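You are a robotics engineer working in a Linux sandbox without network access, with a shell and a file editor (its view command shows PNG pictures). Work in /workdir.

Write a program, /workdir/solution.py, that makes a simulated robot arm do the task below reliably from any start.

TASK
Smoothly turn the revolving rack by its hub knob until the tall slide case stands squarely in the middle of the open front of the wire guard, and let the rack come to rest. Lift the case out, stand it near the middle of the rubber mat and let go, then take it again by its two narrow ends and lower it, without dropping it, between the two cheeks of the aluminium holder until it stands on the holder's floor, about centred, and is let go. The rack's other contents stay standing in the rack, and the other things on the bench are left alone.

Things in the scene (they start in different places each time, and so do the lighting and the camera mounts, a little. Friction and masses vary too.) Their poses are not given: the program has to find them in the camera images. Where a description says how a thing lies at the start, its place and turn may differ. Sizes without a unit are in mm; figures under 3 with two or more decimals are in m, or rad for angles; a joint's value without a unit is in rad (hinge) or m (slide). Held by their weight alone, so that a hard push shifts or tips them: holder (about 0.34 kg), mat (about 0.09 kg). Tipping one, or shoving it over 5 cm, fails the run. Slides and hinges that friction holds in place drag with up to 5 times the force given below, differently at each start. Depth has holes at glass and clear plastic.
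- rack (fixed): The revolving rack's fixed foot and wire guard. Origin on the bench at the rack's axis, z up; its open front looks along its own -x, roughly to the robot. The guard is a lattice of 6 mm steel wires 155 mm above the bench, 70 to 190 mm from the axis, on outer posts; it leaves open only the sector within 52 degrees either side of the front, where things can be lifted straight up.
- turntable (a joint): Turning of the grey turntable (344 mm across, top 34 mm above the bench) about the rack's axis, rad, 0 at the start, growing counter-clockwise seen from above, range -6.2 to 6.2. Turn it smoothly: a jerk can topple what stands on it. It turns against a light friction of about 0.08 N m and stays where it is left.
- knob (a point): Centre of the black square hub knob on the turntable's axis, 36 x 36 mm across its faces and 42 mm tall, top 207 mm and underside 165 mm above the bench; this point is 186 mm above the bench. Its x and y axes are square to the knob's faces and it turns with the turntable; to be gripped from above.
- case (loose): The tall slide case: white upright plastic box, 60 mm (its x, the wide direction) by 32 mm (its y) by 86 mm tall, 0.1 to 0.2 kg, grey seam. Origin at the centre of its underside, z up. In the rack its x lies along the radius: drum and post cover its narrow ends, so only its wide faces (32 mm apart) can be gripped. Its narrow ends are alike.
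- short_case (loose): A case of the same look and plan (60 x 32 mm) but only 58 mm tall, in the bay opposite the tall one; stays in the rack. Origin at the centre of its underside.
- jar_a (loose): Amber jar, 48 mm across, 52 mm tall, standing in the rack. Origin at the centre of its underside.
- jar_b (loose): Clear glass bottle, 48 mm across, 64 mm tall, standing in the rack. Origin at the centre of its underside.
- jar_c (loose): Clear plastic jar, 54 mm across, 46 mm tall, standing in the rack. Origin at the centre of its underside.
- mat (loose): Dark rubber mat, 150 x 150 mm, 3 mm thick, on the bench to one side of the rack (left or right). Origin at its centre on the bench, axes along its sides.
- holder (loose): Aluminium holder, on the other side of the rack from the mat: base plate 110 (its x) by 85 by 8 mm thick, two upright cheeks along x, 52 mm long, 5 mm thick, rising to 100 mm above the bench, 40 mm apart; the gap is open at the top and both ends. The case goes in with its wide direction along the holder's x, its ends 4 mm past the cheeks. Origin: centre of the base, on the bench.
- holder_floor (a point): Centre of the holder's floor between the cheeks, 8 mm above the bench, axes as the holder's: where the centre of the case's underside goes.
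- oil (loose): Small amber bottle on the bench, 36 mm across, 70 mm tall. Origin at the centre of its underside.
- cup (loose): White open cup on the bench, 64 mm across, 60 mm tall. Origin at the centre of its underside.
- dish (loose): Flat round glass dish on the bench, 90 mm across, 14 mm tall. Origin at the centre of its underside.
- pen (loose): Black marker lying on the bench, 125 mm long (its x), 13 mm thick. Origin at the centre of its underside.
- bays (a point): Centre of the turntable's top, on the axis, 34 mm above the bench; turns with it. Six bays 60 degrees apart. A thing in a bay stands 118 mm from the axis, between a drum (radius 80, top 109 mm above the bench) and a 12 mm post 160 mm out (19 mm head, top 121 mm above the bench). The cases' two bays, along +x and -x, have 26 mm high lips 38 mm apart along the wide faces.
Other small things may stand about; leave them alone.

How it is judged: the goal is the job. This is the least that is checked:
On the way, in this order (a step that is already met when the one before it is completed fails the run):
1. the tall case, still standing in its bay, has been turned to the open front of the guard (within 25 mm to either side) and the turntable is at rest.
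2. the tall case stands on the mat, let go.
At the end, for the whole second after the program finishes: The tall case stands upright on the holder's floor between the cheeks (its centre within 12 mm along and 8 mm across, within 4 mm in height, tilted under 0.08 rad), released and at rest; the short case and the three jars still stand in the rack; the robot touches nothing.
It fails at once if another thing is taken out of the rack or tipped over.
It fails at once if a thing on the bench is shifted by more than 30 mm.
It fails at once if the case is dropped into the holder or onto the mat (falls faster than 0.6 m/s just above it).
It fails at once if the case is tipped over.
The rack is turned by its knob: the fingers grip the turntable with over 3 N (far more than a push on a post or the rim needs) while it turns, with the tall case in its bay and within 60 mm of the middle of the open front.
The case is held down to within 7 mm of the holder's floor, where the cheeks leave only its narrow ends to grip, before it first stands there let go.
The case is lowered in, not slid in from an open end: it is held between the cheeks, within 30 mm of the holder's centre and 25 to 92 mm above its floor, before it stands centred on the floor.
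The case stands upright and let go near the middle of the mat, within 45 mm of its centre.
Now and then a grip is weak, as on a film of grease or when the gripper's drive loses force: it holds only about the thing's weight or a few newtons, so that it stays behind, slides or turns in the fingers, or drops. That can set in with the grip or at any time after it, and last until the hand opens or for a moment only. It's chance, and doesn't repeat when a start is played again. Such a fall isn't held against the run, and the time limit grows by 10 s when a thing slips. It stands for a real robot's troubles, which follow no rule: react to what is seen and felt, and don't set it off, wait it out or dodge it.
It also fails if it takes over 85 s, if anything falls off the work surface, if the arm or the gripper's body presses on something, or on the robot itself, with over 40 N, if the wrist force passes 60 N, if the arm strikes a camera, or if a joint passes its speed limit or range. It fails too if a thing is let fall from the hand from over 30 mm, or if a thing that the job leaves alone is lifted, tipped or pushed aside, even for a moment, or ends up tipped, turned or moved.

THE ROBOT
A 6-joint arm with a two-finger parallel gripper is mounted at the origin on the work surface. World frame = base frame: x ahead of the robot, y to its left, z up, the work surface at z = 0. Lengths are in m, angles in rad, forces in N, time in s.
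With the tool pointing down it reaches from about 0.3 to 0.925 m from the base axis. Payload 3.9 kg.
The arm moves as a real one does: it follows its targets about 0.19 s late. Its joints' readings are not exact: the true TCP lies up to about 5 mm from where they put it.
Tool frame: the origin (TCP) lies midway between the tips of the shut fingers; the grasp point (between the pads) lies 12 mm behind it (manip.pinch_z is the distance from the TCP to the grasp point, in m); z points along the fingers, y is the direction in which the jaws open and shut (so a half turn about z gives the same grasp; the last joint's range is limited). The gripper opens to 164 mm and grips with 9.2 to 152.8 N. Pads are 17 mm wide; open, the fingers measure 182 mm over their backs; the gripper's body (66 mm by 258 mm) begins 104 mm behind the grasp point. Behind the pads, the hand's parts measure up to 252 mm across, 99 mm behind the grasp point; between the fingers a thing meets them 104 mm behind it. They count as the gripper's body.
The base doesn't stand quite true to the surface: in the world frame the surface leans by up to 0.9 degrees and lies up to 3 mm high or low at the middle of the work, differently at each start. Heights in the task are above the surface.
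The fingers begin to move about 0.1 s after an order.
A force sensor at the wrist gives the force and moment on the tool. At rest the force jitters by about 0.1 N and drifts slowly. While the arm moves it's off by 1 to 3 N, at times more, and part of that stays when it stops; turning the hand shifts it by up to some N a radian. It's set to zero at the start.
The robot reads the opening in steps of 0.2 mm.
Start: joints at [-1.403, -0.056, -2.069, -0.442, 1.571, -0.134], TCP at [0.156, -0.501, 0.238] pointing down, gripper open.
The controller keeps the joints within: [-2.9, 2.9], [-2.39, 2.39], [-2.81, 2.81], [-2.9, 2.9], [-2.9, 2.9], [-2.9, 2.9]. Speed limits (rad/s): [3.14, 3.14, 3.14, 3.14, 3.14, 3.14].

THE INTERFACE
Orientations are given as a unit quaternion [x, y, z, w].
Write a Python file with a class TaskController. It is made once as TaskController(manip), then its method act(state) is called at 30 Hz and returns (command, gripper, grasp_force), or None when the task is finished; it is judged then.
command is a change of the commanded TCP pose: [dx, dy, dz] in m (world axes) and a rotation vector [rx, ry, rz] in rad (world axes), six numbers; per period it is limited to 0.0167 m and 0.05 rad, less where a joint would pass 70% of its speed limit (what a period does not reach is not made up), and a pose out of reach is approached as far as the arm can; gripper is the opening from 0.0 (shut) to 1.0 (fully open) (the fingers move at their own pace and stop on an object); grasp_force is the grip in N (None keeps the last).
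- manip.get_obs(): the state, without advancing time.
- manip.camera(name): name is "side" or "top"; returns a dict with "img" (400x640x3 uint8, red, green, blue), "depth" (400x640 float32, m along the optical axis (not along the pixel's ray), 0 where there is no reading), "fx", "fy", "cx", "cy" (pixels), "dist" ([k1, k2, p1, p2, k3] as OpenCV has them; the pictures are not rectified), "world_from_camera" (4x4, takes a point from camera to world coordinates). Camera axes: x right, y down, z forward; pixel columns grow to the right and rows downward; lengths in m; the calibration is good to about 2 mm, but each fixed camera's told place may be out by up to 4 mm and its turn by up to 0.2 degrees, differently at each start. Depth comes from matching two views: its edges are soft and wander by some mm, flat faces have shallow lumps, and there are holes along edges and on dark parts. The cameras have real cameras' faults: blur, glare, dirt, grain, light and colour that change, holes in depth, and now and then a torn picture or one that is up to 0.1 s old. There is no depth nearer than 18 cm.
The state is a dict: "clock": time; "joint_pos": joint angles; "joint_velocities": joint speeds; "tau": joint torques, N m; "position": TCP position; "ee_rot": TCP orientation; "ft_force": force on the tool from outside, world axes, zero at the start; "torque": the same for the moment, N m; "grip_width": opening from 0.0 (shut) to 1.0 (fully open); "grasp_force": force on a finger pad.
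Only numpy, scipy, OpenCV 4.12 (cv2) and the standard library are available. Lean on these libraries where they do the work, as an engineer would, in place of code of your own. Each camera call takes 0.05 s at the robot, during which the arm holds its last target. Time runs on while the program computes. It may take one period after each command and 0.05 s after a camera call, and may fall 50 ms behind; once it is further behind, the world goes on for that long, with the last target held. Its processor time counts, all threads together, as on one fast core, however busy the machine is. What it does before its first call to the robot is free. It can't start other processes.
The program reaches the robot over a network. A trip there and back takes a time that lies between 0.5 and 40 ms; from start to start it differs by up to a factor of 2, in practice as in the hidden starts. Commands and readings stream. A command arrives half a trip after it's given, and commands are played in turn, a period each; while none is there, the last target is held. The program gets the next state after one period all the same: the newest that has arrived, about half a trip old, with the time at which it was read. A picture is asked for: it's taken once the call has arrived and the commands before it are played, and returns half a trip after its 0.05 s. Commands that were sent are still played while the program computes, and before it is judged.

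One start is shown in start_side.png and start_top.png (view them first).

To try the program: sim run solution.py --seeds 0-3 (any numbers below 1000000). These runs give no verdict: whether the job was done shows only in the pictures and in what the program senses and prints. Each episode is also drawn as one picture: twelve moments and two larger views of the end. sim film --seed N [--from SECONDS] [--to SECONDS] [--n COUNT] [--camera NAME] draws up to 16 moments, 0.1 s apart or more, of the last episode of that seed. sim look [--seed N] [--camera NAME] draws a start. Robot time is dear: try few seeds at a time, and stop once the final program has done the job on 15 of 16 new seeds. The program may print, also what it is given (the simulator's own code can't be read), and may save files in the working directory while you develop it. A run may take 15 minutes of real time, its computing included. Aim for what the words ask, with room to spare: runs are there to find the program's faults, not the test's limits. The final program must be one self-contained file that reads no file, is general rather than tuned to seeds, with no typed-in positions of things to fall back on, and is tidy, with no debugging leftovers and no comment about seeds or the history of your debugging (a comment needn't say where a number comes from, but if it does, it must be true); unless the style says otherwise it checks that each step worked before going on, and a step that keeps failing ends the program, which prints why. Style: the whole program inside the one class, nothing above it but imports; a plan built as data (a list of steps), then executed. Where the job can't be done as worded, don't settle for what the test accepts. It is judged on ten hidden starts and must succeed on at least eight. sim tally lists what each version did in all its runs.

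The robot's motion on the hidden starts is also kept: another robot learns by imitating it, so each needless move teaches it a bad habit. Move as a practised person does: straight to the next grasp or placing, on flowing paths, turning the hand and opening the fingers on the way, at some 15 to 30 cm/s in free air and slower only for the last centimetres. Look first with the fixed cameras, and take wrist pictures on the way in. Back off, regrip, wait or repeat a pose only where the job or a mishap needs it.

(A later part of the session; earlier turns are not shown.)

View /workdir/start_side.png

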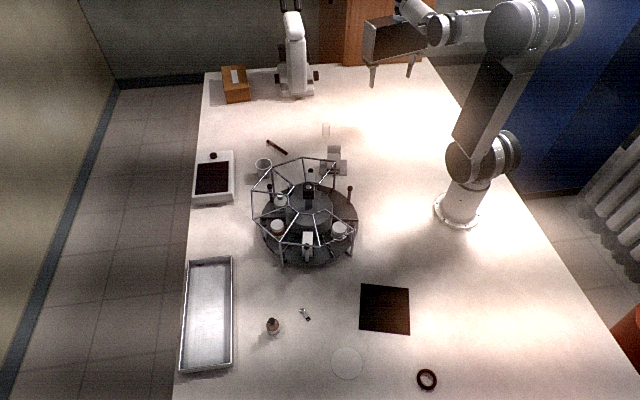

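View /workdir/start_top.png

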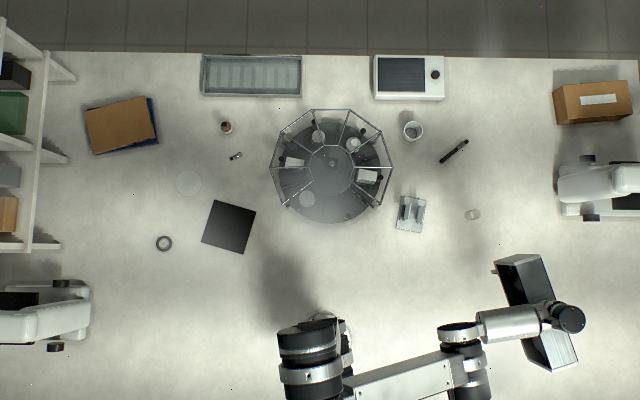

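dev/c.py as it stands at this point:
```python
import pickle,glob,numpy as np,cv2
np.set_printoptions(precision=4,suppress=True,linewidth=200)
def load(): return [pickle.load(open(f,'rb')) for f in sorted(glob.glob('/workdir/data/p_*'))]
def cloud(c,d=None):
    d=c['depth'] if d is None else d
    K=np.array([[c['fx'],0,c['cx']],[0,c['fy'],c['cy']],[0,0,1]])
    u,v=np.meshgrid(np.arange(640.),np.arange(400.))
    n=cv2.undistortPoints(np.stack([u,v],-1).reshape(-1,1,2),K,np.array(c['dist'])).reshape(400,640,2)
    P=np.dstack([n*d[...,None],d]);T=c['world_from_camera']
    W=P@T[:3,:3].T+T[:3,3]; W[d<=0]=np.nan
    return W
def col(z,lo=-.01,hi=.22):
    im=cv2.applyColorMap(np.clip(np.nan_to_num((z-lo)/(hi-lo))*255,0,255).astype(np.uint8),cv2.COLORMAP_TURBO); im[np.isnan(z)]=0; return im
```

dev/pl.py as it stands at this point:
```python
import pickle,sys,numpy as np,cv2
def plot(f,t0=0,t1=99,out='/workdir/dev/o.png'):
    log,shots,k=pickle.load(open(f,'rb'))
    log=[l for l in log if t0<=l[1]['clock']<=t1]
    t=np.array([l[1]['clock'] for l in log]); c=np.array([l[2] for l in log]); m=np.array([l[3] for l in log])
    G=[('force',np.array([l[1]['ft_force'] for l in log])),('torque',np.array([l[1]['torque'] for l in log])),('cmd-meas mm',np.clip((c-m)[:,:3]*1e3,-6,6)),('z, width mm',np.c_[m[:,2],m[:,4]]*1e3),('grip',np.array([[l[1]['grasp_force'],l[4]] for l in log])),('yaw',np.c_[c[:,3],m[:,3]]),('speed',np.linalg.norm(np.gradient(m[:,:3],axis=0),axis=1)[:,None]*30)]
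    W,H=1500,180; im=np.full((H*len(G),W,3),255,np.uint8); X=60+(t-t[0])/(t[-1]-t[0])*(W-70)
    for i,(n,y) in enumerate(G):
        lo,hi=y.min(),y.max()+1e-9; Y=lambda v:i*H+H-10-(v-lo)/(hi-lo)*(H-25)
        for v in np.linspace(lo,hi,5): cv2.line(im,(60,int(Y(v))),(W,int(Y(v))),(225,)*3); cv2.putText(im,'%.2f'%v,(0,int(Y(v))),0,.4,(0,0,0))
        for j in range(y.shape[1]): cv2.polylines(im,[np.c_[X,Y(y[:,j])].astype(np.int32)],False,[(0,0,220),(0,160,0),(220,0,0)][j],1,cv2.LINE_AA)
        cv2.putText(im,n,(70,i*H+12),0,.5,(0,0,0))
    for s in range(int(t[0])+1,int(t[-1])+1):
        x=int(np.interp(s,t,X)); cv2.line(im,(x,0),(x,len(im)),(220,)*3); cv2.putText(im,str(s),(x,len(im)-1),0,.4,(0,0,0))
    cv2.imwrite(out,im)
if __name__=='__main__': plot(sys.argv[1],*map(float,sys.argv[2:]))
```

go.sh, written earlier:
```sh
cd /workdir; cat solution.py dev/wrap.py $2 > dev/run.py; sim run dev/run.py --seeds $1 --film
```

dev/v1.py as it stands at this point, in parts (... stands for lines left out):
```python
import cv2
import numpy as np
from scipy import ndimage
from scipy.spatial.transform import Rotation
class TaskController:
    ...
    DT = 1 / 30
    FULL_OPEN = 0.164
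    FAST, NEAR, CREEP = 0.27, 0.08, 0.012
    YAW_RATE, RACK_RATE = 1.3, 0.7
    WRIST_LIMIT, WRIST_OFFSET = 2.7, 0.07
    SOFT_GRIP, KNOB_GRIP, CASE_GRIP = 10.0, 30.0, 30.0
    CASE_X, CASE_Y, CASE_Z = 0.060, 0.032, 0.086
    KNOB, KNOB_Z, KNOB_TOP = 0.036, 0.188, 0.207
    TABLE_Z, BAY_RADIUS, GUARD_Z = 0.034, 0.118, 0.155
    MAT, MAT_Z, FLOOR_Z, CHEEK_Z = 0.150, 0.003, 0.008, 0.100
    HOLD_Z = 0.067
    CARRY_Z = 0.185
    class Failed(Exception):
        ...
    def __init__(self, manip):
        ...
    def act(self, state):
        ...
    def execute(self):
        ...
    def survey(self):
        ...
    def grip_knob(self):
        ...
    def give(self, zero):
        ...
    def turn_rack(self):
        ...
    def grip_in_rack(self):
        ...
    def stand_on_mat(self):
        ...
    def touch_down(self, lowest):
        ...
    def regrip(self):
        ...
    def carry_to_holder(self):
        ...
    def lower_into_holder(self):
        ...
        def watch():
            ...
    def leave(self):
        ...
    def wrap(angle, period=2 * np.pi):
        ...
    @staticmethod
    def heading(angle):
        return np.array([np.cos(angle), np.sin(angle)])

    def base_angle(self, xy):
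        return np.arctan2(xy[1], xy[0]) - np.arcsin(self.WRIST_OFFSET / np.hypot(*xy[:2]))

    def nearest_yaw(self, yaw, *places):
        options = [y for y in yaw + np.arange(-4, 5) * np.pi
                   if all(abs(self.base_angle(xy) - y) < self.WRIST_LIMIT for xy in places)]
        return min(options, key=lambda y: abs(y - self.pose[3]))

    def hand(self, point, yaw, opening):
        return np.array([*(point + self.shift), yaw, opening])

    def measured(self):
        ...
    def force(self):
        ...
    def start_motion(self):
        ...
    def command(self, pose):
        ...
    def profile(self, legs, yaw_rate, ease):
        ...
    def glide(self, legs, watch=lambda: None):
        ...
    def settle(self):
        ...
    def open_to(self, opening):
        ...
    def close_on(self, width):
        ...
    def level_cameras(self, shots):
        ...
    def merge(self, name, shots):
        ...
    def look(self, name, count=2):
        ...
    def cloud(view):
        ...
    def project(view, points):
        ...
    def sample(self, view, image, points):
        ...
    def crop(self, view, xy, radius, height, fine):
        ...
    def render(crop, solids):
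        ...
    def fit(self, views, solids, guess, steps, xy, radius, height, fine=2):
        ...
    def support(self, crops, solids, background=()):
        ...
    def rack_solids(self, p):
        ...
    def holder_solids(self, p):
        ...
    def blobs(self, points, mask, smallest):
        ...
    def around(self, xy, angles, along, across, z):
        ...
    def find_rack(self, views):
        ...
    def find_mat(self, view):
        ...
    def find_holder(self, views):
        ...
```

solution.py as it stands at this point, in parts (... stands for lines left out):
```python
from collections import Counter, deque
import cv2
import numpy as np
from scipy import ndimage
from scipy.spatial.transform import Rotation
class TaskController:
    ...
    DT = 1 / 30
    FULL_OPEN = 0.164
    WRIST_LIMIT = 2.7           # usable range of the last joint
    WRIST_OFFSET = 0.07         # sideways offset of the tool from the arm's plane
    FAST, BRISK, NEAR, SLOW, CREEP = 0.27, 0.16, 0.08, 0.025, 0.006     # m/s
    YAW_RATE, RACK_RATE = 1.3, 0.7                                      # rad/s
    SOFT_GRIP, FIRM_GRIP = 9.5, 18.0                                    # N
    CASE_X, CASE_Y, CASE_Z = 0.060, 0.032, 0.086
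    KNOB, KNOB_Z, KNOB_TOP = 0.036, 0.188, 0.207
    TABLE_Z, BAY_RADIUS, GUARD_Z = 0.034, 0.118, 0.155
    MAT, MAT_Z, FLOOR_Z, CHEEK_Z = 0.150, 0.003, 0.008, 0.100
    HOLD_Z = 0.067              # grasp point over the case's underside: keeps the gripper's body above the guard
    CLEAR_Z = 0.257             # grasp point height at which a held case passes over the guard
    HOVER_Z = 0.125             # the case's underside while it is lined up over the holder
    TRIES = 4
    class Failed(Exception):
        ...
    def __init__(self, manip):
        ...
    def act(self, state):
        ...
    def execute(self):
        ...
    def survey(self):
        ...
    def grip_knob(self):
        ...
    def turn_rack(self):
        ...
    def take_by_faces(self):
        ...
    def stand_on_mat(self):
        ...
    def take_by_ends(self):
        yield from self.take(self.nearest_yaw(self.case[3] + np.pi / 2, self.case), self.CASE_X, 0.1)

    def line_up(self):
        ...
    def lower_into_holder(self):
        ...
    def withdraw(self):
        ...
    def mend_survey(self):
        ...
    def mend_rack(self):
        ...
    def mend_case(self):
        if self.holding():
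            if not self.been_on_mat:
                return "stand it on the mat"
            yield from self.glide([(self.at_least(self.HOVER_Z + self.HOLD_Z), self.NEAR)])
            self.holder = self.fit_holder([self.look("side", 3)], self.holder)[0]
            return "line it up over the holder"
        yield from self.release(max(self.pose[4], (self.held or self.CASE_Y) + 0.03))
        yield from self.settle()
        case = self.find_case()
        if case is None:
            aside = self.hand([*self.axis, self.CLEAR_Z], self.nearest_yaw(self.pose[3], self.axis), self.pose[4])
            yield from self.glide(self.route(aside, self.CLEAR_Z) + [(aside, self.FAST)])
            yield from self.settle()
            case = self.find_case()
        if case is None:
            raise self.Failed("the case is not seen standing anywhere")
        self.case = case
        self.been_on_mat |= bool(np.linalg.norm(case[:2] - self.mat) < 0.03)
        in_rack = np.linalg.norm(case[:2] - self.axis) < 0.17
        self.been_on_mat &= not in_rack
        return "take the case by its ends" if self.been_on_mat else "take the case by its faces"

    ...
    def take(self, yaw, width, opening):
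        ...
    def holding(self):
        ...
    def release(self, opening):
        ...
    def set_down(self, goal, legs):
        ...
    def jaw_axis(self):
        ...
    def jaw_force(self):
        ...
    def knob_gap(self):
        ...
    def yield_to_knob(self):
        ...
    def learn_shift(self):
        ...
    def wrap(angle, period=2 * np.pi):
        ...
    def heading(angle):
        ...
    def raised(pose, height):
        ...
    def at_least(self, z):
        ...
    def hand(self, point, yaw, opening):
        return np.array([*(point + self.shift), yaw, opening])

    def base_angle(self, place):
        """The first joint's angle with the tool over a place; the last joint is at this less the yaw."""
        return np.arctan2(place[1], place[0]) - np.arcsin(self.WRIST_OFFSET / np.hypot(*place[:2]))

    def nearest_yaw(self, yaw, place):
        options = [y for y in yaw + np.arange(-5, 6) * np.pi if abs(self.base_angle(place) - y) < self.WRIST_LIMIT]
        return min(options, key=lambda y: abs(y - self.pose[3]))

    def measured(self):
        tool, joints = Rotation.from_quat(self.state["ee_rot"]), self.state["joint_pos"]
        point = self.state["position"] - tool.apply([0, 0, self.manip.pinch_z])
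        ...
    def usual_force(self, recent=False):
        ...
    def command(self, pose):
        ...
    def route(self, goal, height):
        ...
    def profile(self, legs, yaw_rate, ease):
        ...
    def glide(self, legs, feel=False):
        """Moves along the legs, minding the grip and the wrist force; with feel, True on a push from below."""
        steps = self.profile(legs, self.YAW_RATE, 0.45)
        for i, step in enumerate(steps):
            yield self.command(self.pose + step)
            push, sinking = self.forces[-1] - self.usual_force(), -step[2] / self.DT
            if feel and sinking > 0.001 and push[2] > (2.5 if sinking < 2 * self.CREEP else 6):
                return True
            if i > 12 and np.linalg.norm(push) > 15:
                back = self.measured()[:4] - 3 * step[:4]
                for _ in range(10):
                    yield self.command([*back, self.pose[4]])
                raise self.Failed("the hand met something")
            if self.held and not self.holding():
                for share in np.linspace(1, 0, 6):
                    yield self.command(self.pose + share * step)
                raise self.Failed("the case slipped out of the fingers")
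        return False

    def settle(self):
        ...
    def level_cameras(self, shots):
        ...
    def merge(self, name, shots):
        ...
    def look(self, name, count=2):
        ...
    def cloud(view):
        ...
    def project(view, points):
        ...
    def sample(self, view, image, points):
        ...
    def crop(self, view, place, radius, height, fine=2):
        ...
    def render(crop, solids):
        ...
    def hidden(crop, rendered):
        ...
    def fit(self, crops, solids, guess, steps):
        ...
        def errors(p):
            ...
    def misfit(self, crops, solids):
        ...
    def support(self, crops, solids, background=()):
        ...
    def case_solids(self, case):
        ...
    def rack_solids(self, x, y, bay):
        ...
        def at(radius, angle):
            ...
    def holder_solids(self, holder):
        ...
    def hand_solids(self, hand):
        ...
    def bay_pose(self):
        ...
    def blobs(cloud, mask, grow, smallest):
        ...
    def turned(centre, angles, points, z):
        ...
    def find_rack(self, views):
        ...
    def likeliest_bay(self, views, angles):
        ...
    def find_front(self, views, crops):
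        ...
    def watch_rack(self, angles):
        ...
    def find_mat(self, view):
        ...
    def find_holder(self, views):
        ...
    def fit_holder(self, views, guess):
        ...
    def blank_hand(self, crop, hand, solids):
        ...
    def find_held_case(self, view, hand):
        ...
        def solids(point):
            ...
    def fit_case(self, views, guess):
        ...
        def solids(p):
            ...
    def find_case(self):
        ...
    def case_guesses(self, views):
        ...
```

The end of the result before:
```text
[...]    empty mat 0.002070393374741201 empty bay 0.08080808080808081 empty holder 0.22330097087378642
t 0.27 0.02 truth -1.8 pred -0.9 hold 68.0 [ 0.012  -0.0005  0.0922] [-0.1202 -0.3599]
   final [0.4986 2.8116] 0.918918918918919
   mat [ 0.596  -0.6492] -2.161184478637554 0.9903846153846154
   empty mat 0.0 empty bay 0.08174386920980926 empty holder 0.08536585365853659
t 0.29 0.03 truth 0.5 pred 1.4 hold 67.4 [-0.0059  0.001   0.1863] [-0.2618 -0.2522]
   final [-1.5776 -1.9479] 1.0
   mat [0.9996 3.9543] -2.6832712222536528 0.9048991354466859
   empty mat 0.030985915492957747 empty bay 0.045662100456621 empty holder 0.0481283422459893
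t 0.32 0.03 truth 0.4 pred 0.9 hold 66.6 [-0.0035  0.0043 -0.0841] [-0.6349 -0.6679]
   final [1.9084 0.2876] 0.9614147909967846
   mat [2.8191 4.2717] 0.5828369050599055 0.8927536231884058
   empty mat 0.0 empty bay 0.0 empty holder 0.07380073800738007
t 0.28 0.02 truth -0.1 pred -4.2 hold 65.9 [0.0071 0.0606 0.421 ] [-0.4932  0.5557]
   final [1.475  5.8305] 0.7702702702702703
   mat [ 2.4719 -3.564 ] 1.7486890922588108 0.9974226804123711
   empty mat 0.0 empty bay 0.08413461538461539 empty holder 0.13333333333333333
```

```bash
cd /workdir; python3 - <<'E'
s=open('solution.py').read()
def R(a,b):
    global s
    assert s.count(a)==1,a
    s=s.replace(a,b)
R('''    def nearest_yaw(self, yaw, place):
        options = [y for y in yaw + np.arange(-5, 6) * np.pi if abs(self.base_angle(place) - y) < self.WRIST_LIMIT]''','''    def nearest_yaw(self, yaw, *places):
        """The same grasp, give or take half turns, that the wrist reaches at all the places with least turning."""
        options = [y for y in yaw + np.arange(-5, 6) * np.pi
                   if all(abs(self.base_angle(place) - y) < self.WRIST_LIMIT for place in places)]''')
R("np.pi / 2, self.case), self.CASE_X","np.pi / 2, self.case, self.holder), self.CASE_X")
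R("max(self.pose[4], (self.held or self.CASE_Y) + 0.03)","0.1")
R('''                for share in np.linspace(1, 0, 6):
                    yield self.command(self.pose + share * step)
''','''                stop = self.pose + 2 * step
                stop[2] = max(stop[2], self.measured()[2] + 0.01)
                for _ in range(5):
                    yield self.command((self.pose + stop) / 2)
''')
open('solution.py','w').write(s)
E
cat > dev/st.py <<'E'
import pickle,sys,glob,numpy as np
np.set_printoptions(precision=1,suppress=True,linewidth=200)
for f in sorted(glob.glob('/workdir/data/r_*'))[-int(sys.argv[1]):]:
    log,sh,k=pickle.load(open(f,'rb'))
    names=list(dict.fromkeys(l[0] for l in log))
    F=[max(np.linalg.norm(l[1]['ft_force']) for l in log if l[0]==n) for n in names]
    o=f[-14:-4]+' F '+str(np.array(F[1:]))+' shift '+str(k['shift'][:2]*1e3)
    if 'seat' in k:
        L=[l for l in log if l[0].startswith('lower') and .1<l[3][2]<.15]
        o+=' corr '+str((k['seat'][:3]-k['shift']-[*k['holder'][:2],.075])*1e3)+' tq %.2f'%max(np.linalg.norm(l[1]['torque'][:2]) for l in L)
        o+=' land %.1f'%(([l for l in log if l[0].startswith('lower')][-1][3][2]-k['seat'][2])*1e3)
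    o+=' ming %.1f'%min([l[1]['grasp_force'] for l in log if l[0][:4] in('line','lowe') or (l[0][:4]=='stan' and l[3][2]>.08) or (l[0][:4]=='turn' and l[2][4]==0)]+[99])
    print(o)
E
bash dev/go.sh 1,6-12; python3 dev/st.py 8
```

```text
seed 1: ran (27.27 s, 0.33 s of it while the program computed)
  peaks (forces smoothed over 0.04 s; joint_speed as a share of its limit): {'wrist_N': 21.0, 'joint_speed': 0.41}
  printed:
    Done: the case stands in the holder.
    /workdir/data/r_8499377077.pkl survey@0.0 grip the @0.7 turn the @5.0 take the @8.6 stand it @10.7 take the @15.2 line it u@17.5 lower it @21.5 let go an@24.7
seed 6: ran (27.27 s, 0.39 s of it while the program computed)
  peaks (forces smoothed over 0.04 s; joint_speed as a share of its limit): {'wrist_N': 20.51, 'joint_speed': 0.4}
  printed:
    Done: the case stands in the holder.
    /workdir/data/r_8499060980.pkl survey@0.0 grip the @0.7 turn the @4.8 take the @8.3 stand it @10.4 take the @14.8 line it u@17.2 lower it @21.3 let go an@24.6
seed 7: ran (28.71 s, 0.29 s of it while the program computed)
  peaks (forces smoothed over 0.04 s; joint_speed as a share of its limit): {'wrist_N': 16.55, 'joint_speed': 0.4}
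  printed:
    Done: the case stands in the holder.
    /workdir/data/r_8502438049.pkl survey@0.0 grip the @0.6 turn the @4.8 take the @9.3 stand it @11.4 take the @16.2 line it u@18.6 lower it @22.8 let go an@26.1
seed 8: ran (30.28 s, 0.38 s of it while the program computed)
  peaks (forces smoothed over 0.04 s; joint_speed as a share of its limit): {'wrist_N': 20.61, 'joint_speed': 0.4}
  printed:
    'line it up over the holder' failed at 17.9 s: the case slipped out of the fingers
    Done: the case stands in the holder.
    /workdir/data/r_8509048176.pkl survey@0.0 grip the @0.7 turn the @4.8 take the @8.4 stand it @10.5 take the @14.9 line it u@17.2 take the @18.2 line it u@20.1 lower it @24.2 let go an@27.6
seed 9: ran (29.14 s, 0.33 s of it while the program computed)
  peaks (forces smoothed over 0.04 s; joint_speed as a share of its limit): {'wrist_N': 24.78, 'joint_speed': 0.41}
  printed:
    'stand it on the mat' failed at 10.7 s: the case slipped out of the fingers
    'line it up over the holder' failed at 23.9 s: the case is not seen upright in the fingers
    'line it up over the holder' failed at 25.1 s: the case is not seen upright in the fingers
    'line it up over the holder' failed at 26.4 s: the case is not seen upright in the fingers
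    'line it up over the holder' failed at 27.6 s: the case is not seen upright in the fingers
    Giving up: 'line it up over the holder' keeps failing
    /workdir/data/r_8530074802.pkl survey@0.0 grip the @0.6 turn the @4.9 take the @7.8 stand it @9.9 take the @11.0 stand it @12.8 take the @17.3 line it u@19.6
seed 10: ran (26.93 s, 0.33 s of it while the program computed)
  peaks (forces smoothed over 0.04 s; joint_speed as a share of its limit): {'wrist_N': 22.37, 'joint_speed': 0.41}
  printed:
    Done: the case stands in the holder.
    /workdir/data/r_8518967470.pkl survey@0.0 grip the @0.6 turn the @4.8 take the @7.8 stand it @9.8 take the @14.6 line it u@16.9 lower it @21.1 let go an@24.3
seed 11: ran (28.14 s, 0.26 s of it while the program computed)
  peaks (forces smoothed over 0.04 s; joint_speed as a share of its limit): {'wrist_N': 22.18, 'joint_speed': 0.4}
  printed:
    Done: the case stands in the holder.
    /workdir/data/r_8521570142.pkl survey@0.0 grip the @0.6 turn the @4.6 take the @9.2 stand it @11.3 take the @15.7 line it u@18.0 lower it @22.2 let go an@25.6
seed 12: ran (28.28 s, 0.27 s of it while the program computed)
  peaks (forces smoothed over 0.04 s; joint_speed as a share of its limit): {'wrist_N': 25.48, 'joint_speed': 0.4}
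  printed:
    Done: the case stands in the holder.
    /workdir/data/r_8527436887.pkl survey@0.0 grip the @0.6 turn the @4.7 take the @9.4 stand it @11.5 take the @15.9 line it u@18.2 lower it @22.5 let go an@25.7
seed 1 drawn, picture: /workdir/pics/film_21_1.png
seed 6 drawn, picture: /workdir/pics/film_21_6.png
seed 7 drawn, picture: /workdir/pics/film_21_7.png
seed 8 drawn, picture: /workdir/pics/film_21_8.png
seed 9 drawn, picture: /workdir/pics/film_21_9.png
seed 10 drawn, picture: /workdir/pics/film_21_10.png
seed 11 drawn, picture: /workdir/pics/film_21_11.png
seed 12 drawn, picture: /workdir/pics/film_21_12.png
8 run
8499060980 F [26.  17.8  3.2 14.4  1.8  4.1  4.7  4.7] shift [ 3.5 -1.9] corr [-0.2 -3.2 -0.2] tq 0.03 land -0.2 ming 9.5
8499377077 F [22.9 17.9  3.  15.2  2.5  4.5  5.4  6.4] shift [ 5.2 -2.9] corr [ 0.2 -2.   0.4] tq 0.05 land 0.5 ming 9.5
8502438049 F [24.3 13.7  3.  13.7  1.6  3.8  5.8  4.3] shift [0.6 0.4] corr [ 1.6 -0.5  1.3] tq 0.02 land -0.9 ming 9.5
8509048176 F [27.3 17.   3.6 17.6  4.3  4.1  4.1  3.3] shift [4.4 3.9] corr [ 0.5 -4.1  0.9] tq 0.04 land -0.8 ming 0.0
8518967470 F [27.  17.2  3.6 20.6  2.4  4.2  5.1  4.1] shift [ 2.8 -3.3] corr [-1.  -3.1  1.3] tq 0.04 land 0.6 ming 9.5
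8521570142 F [27.6 19.4  2.9 18.2  1.7  4.7  3.4  5. ] shift [2.9 0.3] corr [-0.5 -1.9  1.7] tq 0.02 land -0.8 ming 9.5
8527436887 F [25.7 27.8  3.1 13.8  2.1  4.2  4.6  2.4] shift [ 2.4 -2.2] corr [-2.5 -3.1  1.1] tq 0.03 land -0.1 ming 9.5
8530074802 F [26.1 22.4  3.2 10.7  4.7  4.7] shift [-1.5 -2.7] ming 0.0
```

```bash
cd /workdir/dev; cat > rp.py <<'E'
import sys,time; sys.path.insert(0,'/workdir')
from c import *
from solution import TaskController as T
class M:
    pinch_z=.0115
    def __init__(s,sh): s.sh=sh
    def camera(s,n):
        i=[x[0] for x in s.sh].index(n); return s.sh.pop(i)[3]
def replay(f):
    log,shots,k=pickle.load(open(f,'rb'))
    c=T(M(list(shots))); c.state=log[0][1]; list(c.survey()); c.shift=k['shift']; c.bay=k['bay']
    return c,log,shots,k
def hover(c,log,shots):
    sh=[x for x in shots if x[2].startswith('line') and x[0]=='side'][:3]
    hand=min(log,key=lambda l:abs(l[1]['clock']-sh[0][1]))[3]
    return c.merge('side',[x[3] for x in sh]),hand
E
cat > h2.py <<'E'
from rp import *
rows=[]
for f in sorted(glob.glob('../data/r_*'))[-8:]:
    c,log,shots,k=replay(f); v,hand=hover(c,log,shots)
    S=c.support; F=c.fit; rec={}
    def sup(cr,so,b=()): rec.update(cr=cr[0],so=so,b=b,s=S(cr,so,b)); return 1
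    c.support=sup; p=c.find_held_case(v,hand); cr=rec['cr']
    print(f,c.holder,rec['s'],(p-hand[:3]+c.shift)*1e3)
    e=c.render(cr,[*rec['so'],*rec['b']])-cr['depth']
    R=lambda i:cv2.resize(i,(200,330),interpolation=0)
    rows.append(np.vstack([R(v['images'][0][cr['window']][...,::-1]),R(col(e,-.02,.02))]))
cv2.imwrite('o.png',np.hstack(rows))
from pl import plot
plot('../data/r_8530074802.pkl',7,25,'o2.png')
E
python3 h2.py
```

View /workdir/dev/o.png

View /workdir/dev/o2.png

View /workdir/pics/film_21_9.png

```text
../data/r_8499060980.pkl [ 0.3914 -0.3161 -0.2849] 0.9093484419263456 [  0.224    3.1983 -66.7679]
../data/r_8499377077.pkl [ 0.4489 -0.3401 -0.0135] 0.8873994638069705 [ -0.2281   1.9674 -67.4397]
../data/r_8502438049.pkl [ 0.4361  0.235  -0.5928] 0.9475728155339805 [ -1.5995   0.4613 -68.2662]
../data/r_8509048176.pkl [ 0.4338 -0.4202  0.4299] 0.853448275862069 [  -1.0091   -1.7026 -151.    ]
../data/r_8518967470.pkl [ 0.3922 -0.3188 -0.3031] 0.9033149171270718 [  0.9669   3.0731 -68.2507]
../data/r_8521570142.pkl [ 0.4353 -0.4192 -0.3356] 0.9065155807365439 [  0.4914   1.8702 -68.7232]
../data/r_8527436887.pkl [ 0.3257 -0.3154  0.5274] 0.9290123456790124 [  2.5203   3.0767 -68.0841]
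../data/r_8530074802.pkl [0.3663 0.385  0.5464] 0.3 [  7.5018   4.2834 -43.8365]
```

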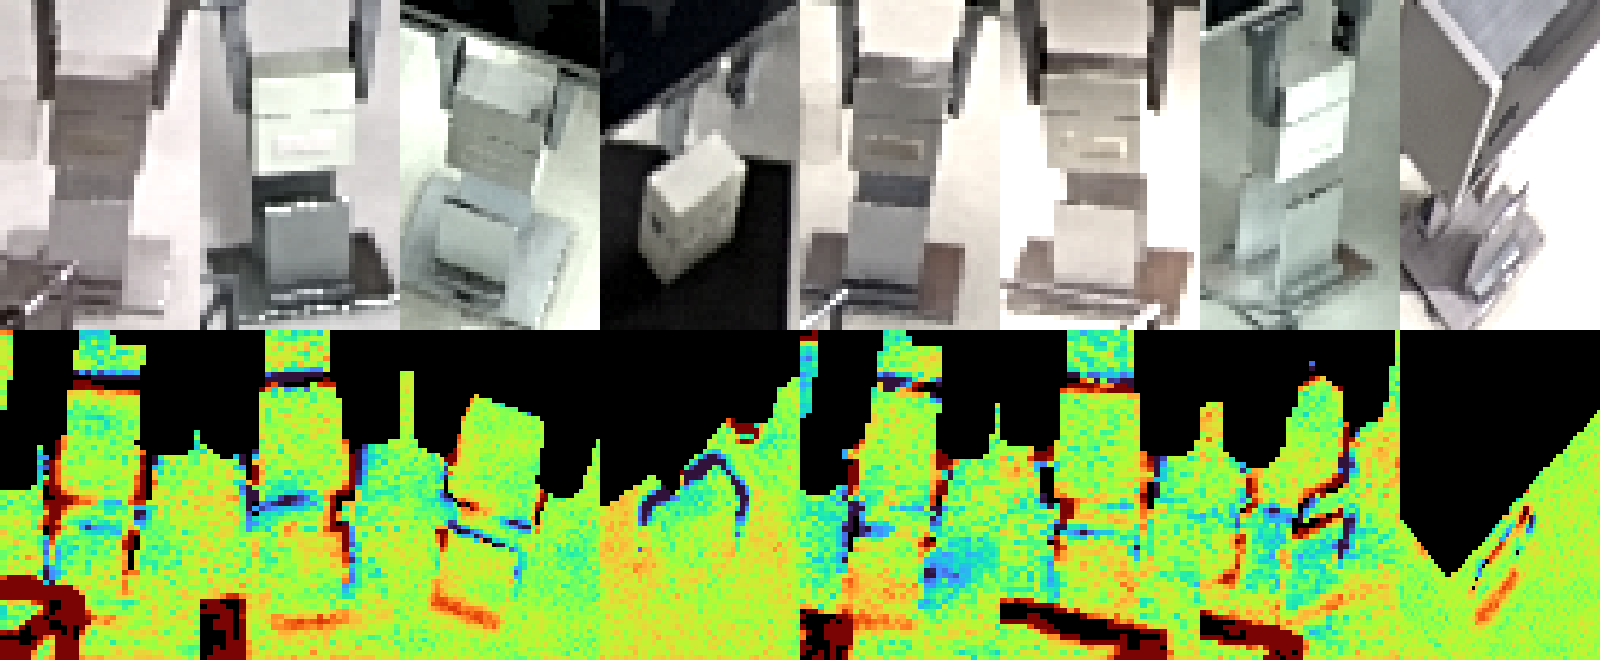

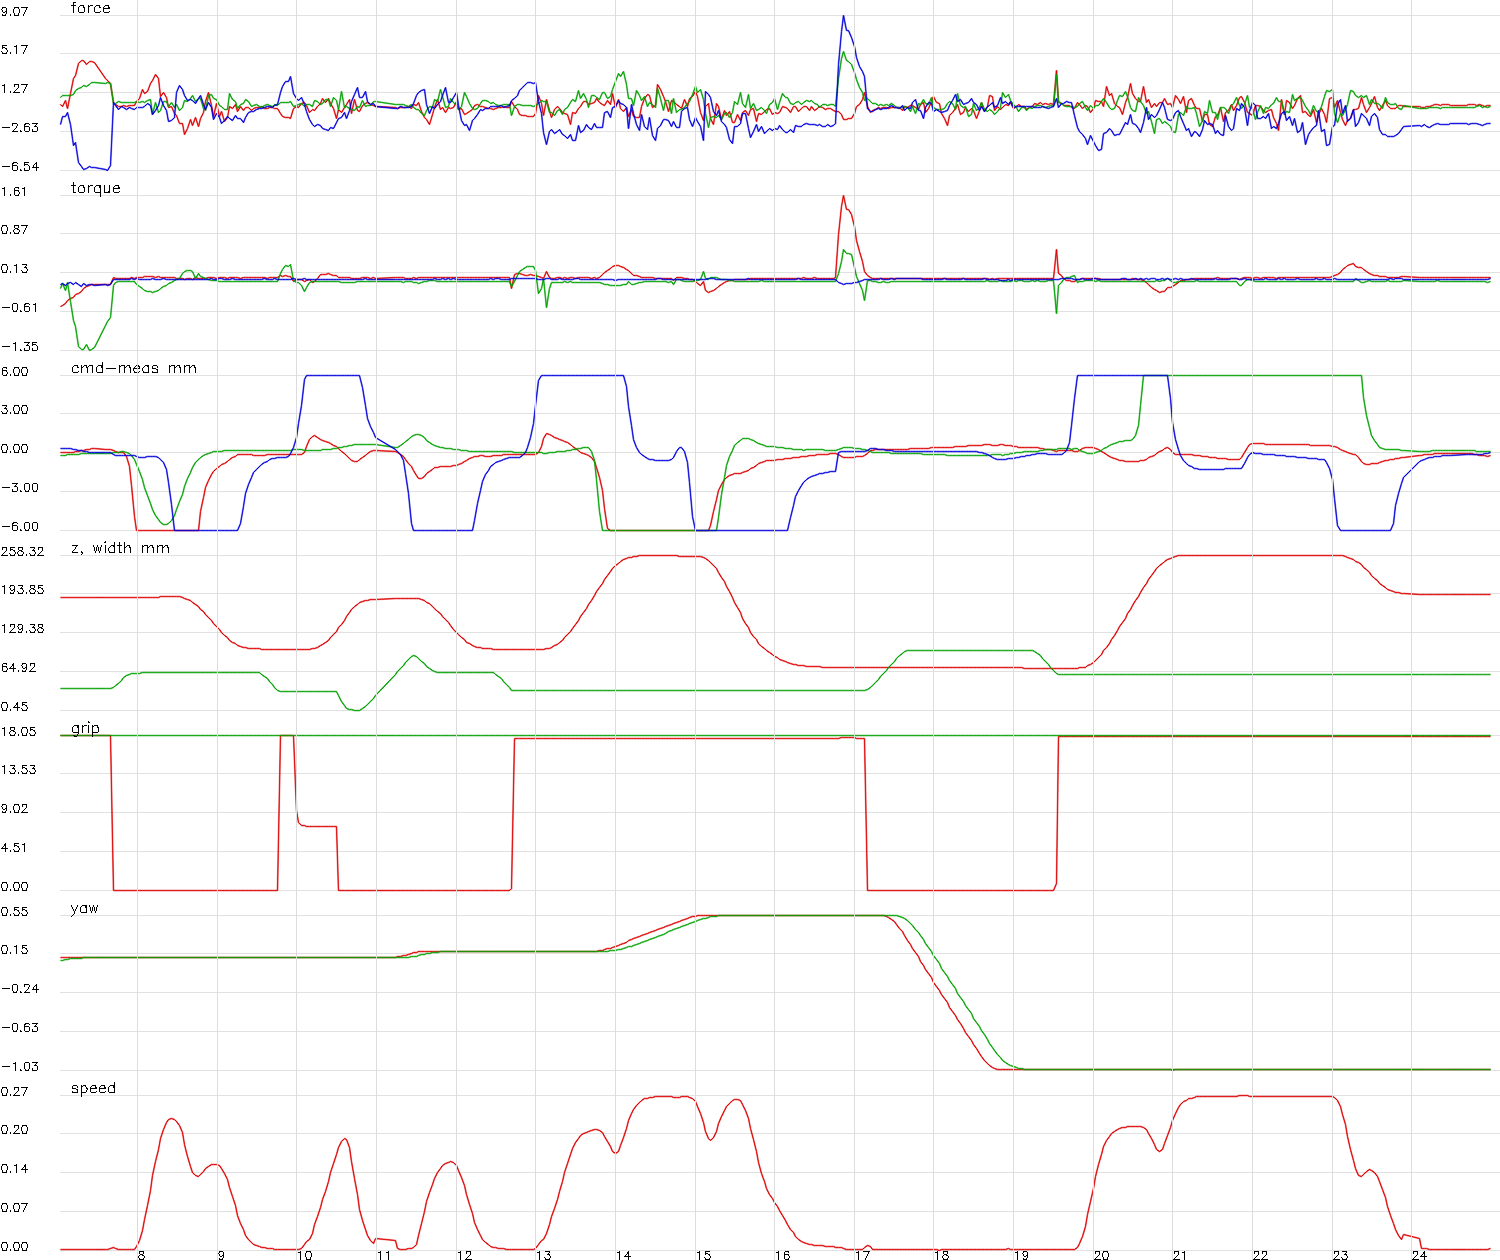

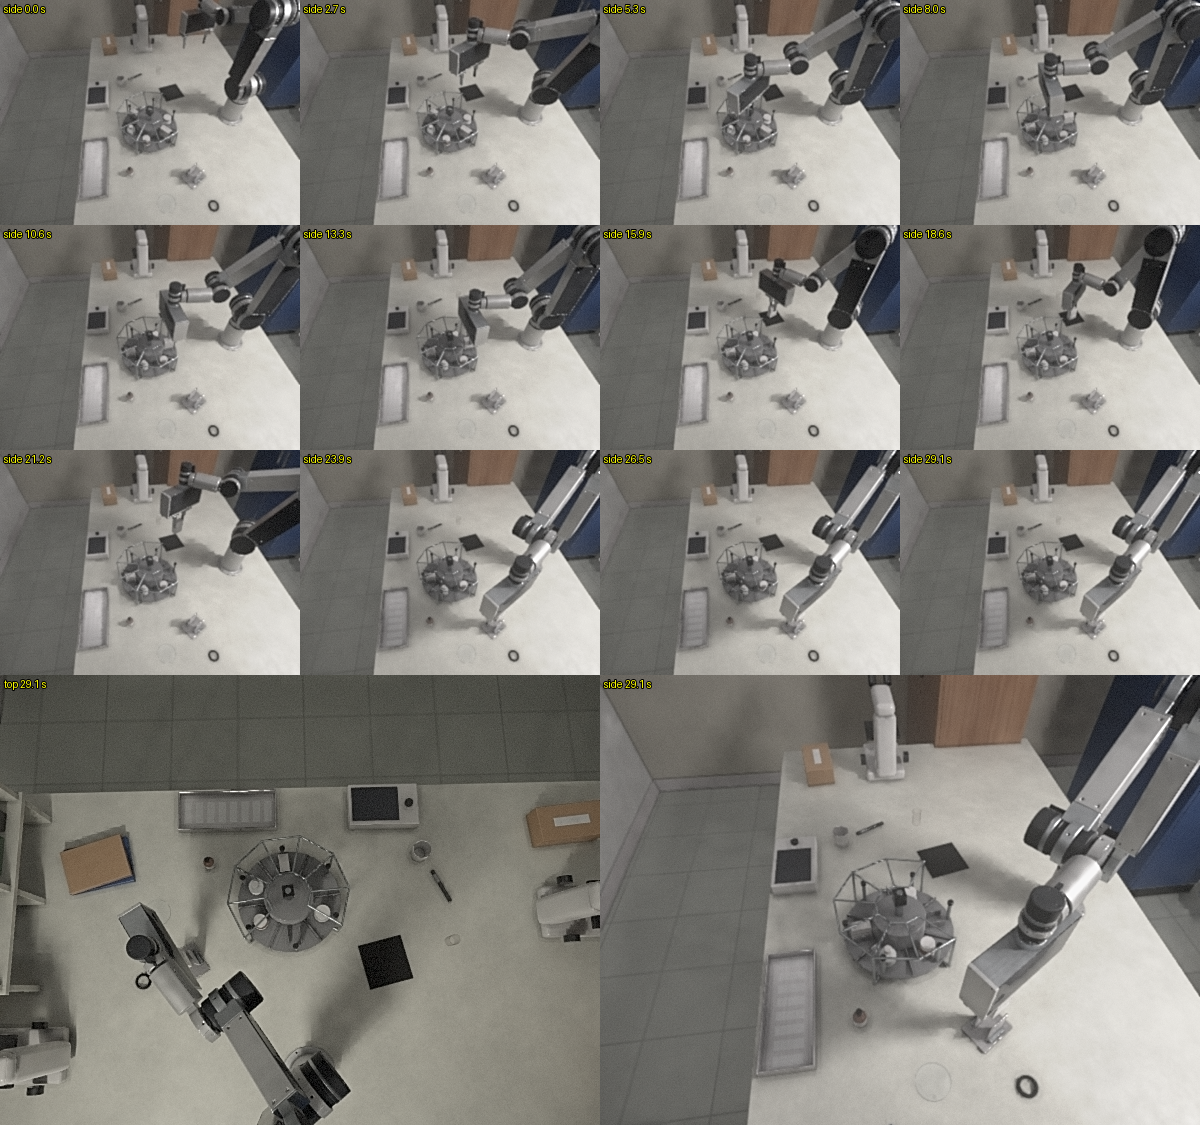

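```bash
cd /workdir; python3 - <<'E'
import pickle,numpy as np
np.set_printoptions(precision=2,suppress=True,linewidth=200)
for f,a,b in(('8509048176',16.9,18.0),('8530074802',9.6,10.7)):
  log,shots,k=pickle.load(open('data/r_%s.pkl'%f,'rb'))
  for n,st,c,m,g in log:
    t=st['clock']
    if a<t<b: print('%.2f z %.1f w %.1f g %.1f'%(t,m[2]*1e3,m[4]*1e3,st['grasp_force']),st['ft_force'])
E
```

```text
16.93 z 70.7 w 86.2 g 0.0 [0.14 0.38 0.14]
16.97 z 70.7 w 81.5 g 0.0 [0.15 0.26 0.01]
17.00 z 70.7 w 76.6 g 0.0 [0.04 0.13 0.06]
17.03 z 70.6 w 71.7 g 0.0 [ 0.1   0.19 -0.02]
17.07 z 70.6 w 66.7 g 0.0 [0.11 0.24 0.15]
17.10 z 70.6 w 61.8 g 0.0 [0.08 0.18 0.11]
17.13 z 70.6 w 59.8 g 18.0 [-2.24 -0.3   3.53]
17.17 z 70.6 w 59.8 g 18.0 [-2.35 -0.43  3.54]
17.20 z 70.6 w 59.8 g 18.0 [-2.21 -0.43  3.31]
17.23 z 70.6 w 59.8 g 18.0 [-2.32 -0.45  3.41]
17.27 z 70.6 w 59.8 g 18.0 [-2.32 -0.44  3.38]
17.30 z 70.6 w 59.8 g 18.0 [-2.29 -0.48  3.27]
17.33 z 70.6 w 60.0 g 7.7 [0.33 0.6  0.09]
17.37 z 70.6 w 60.0 g 4.0 [ 0.62  0.7  -0.73]
17.40 z 70.8 w 60.0 g 3.4 [ 1.22  0.93 -0.54]
17.43 z 71.1 w 60.0 g 3.3 [ 0.9   0.52 -1.14]
17.47 z 72.1 w 60.0 g 3.3 [ 0.59 -0.06 -1.95]
17.50 z 73.8 w 60.0 g 3.3 [ 0.08 -0.74 -2.18]
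17.53 z 76.2 w 60.0 g 3.3 [ 0.15 -0.23 -2.  ]
17.57 z 79.4 w 60.0 g 3.3 [-0.42  0.47 -1.47]
17.60 z 83.4 w 60.0 g 3.3 [-0.81 -0.29 -1.7 ]
17.63 z 88.0 w 60.0 g 3.3 [-0.44  0.07 -0.48]
17.67 z 93.2 w 60.0 g 3.3 [-0.3   0.6  -0.67]
17.70 z 99.0 w 59.8 g 3.0 [-0.06  1.26 -0.9 ]
17.73 z 105.2 w 51.5 g 0.0 [ 0.26  1.45 -0.77]
17.77 z 111.7 w 41.6 g 0.0 [ 0.86  2.13 -0.68]
17.80 z 118.4 w 31.8 g 0.0 [ 1.34  0.99 -1.15]
17.83 z 125.2 w 21.7 g 0.0 [ 0.84  1.65 -0.56]
17.87 z 131.7 w 12.1 g 0.0 [-0.93  2.22  0.49]
17.90 z 137.5 w 6.0 g 0.0 [-2.16  0.31  1.6 ]
17.93 z 142.3 w 2.9 g 0.0 [-0.06 -0.97  2.38]
17.97 z 146.1 w 1.6 g 0.0 [ 0.9  -0.44  2.03]
9.62 z 101.7 w 52.8 g 0.0 [-0.35  0.07 -0.18]
9.66 z 101.6 w 48.1 g 0.0 [-0.21 -0.05 -0.13]
9.69 z 101.5 w 43.4 g 0.0 [-0.2  -0.11 -0.2 ]
9.72 z 101.4 w 38.5 g 0.0 [-0.35  0.02 -0.07]
9.76 z 101.4 w 33.6 g 0.0 [-0.32 -0.01  0.06]
9.79 z 101.4 w 31.8 g 18.0 [-0.89  0.24  1.27]
9.82 z 101.4 w 31.8 g 18.0 [-1.12  0.3   1.87]
9.86 z 101.4 w 31.8 g 18.0 [-1.28  0.22  2.39]
9.89 z 101.4 w 31.8 g 18.0 [-1.24  0.28  2.39]
9.93 z 101.4 w 31.8 g 18.0 [-1.37  0.32  2.84]
9.96 z 101.4 w 31.8 g 18.0 [-0.31 -0.13  1.17]
9.99 z 101.4 w 32.0 g 9.2 [-0.12  0.    0.69]
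10.03 z 101.4 w 32.0 g 7.8 [-0.19  0.1   0.48]
10.06 z 101.4 w 32.0 g 7.5 [0.15 0.16 0.77]
10.09 z 101.3 w 32.0 g 7.5 [ 0.23 -0.11  0.03]
10.12 z 101.3 w 32.0 g 7.4 [-0.07  0.06 -0.6 ]
10.16 z 101.5 w 32.0 g 7.4 [-0.72  0.04 -1.47]
10.19 z 102.2 w 32.0 g 7.4 [-0.47 -0.12 -1.97]
10.22 z 103.4 w 32.0 g 7.4 [-0.55  0.48 -2.13]
10.26 z 105.1 w 32.0 g 7.4 [-0.17  0.35 -1.93]
10.29 z 107.3 w 32.0 g 7.4 [ 0.19  0.11 -2.05]
10.32 z 110.0 w 32.0 g 7.4 [ 0.68  0.18 -2.38]
10.36 z 113.2 w 32.0 g 7.4 [ 0.21  0.61 -2.45]
10.39 z 116.9 w 32.0 g 7.4 [ 0.69  0.52 -2.51]
10.43 z 121.1 w 32.0 g 7.4 [ 0.12 -0.16 -2.25]
10.46 z 125.9 w 31.8 g 7.4 [-0.38  0.72 -2.33]
10.49 z 131.2 w 31.8 g 7.3 [-1.32  0.43 -1.75]
10.53 z 137.0 w 24.4 g 0.0 [-0.44 -0.44 -1.36]
10.56 z 143.1 w 14.3 g 0.0 [-0.78  1.39 -1.23]
10.59 z 149.5 w 7.2 g 0.0 [-0.28 -0.21 -0.78]
10.62 z 156.1 w 3.6 g 0.0 [ 0.08 -0.13 -1.36]
10.66 z 162.3 w 1.8 g 0.0 [ 0.54 -0.3  -0.51]
10.69 z 168.0 w 0.9 g 0.0 [-0.8  -0.49  0.35]
```

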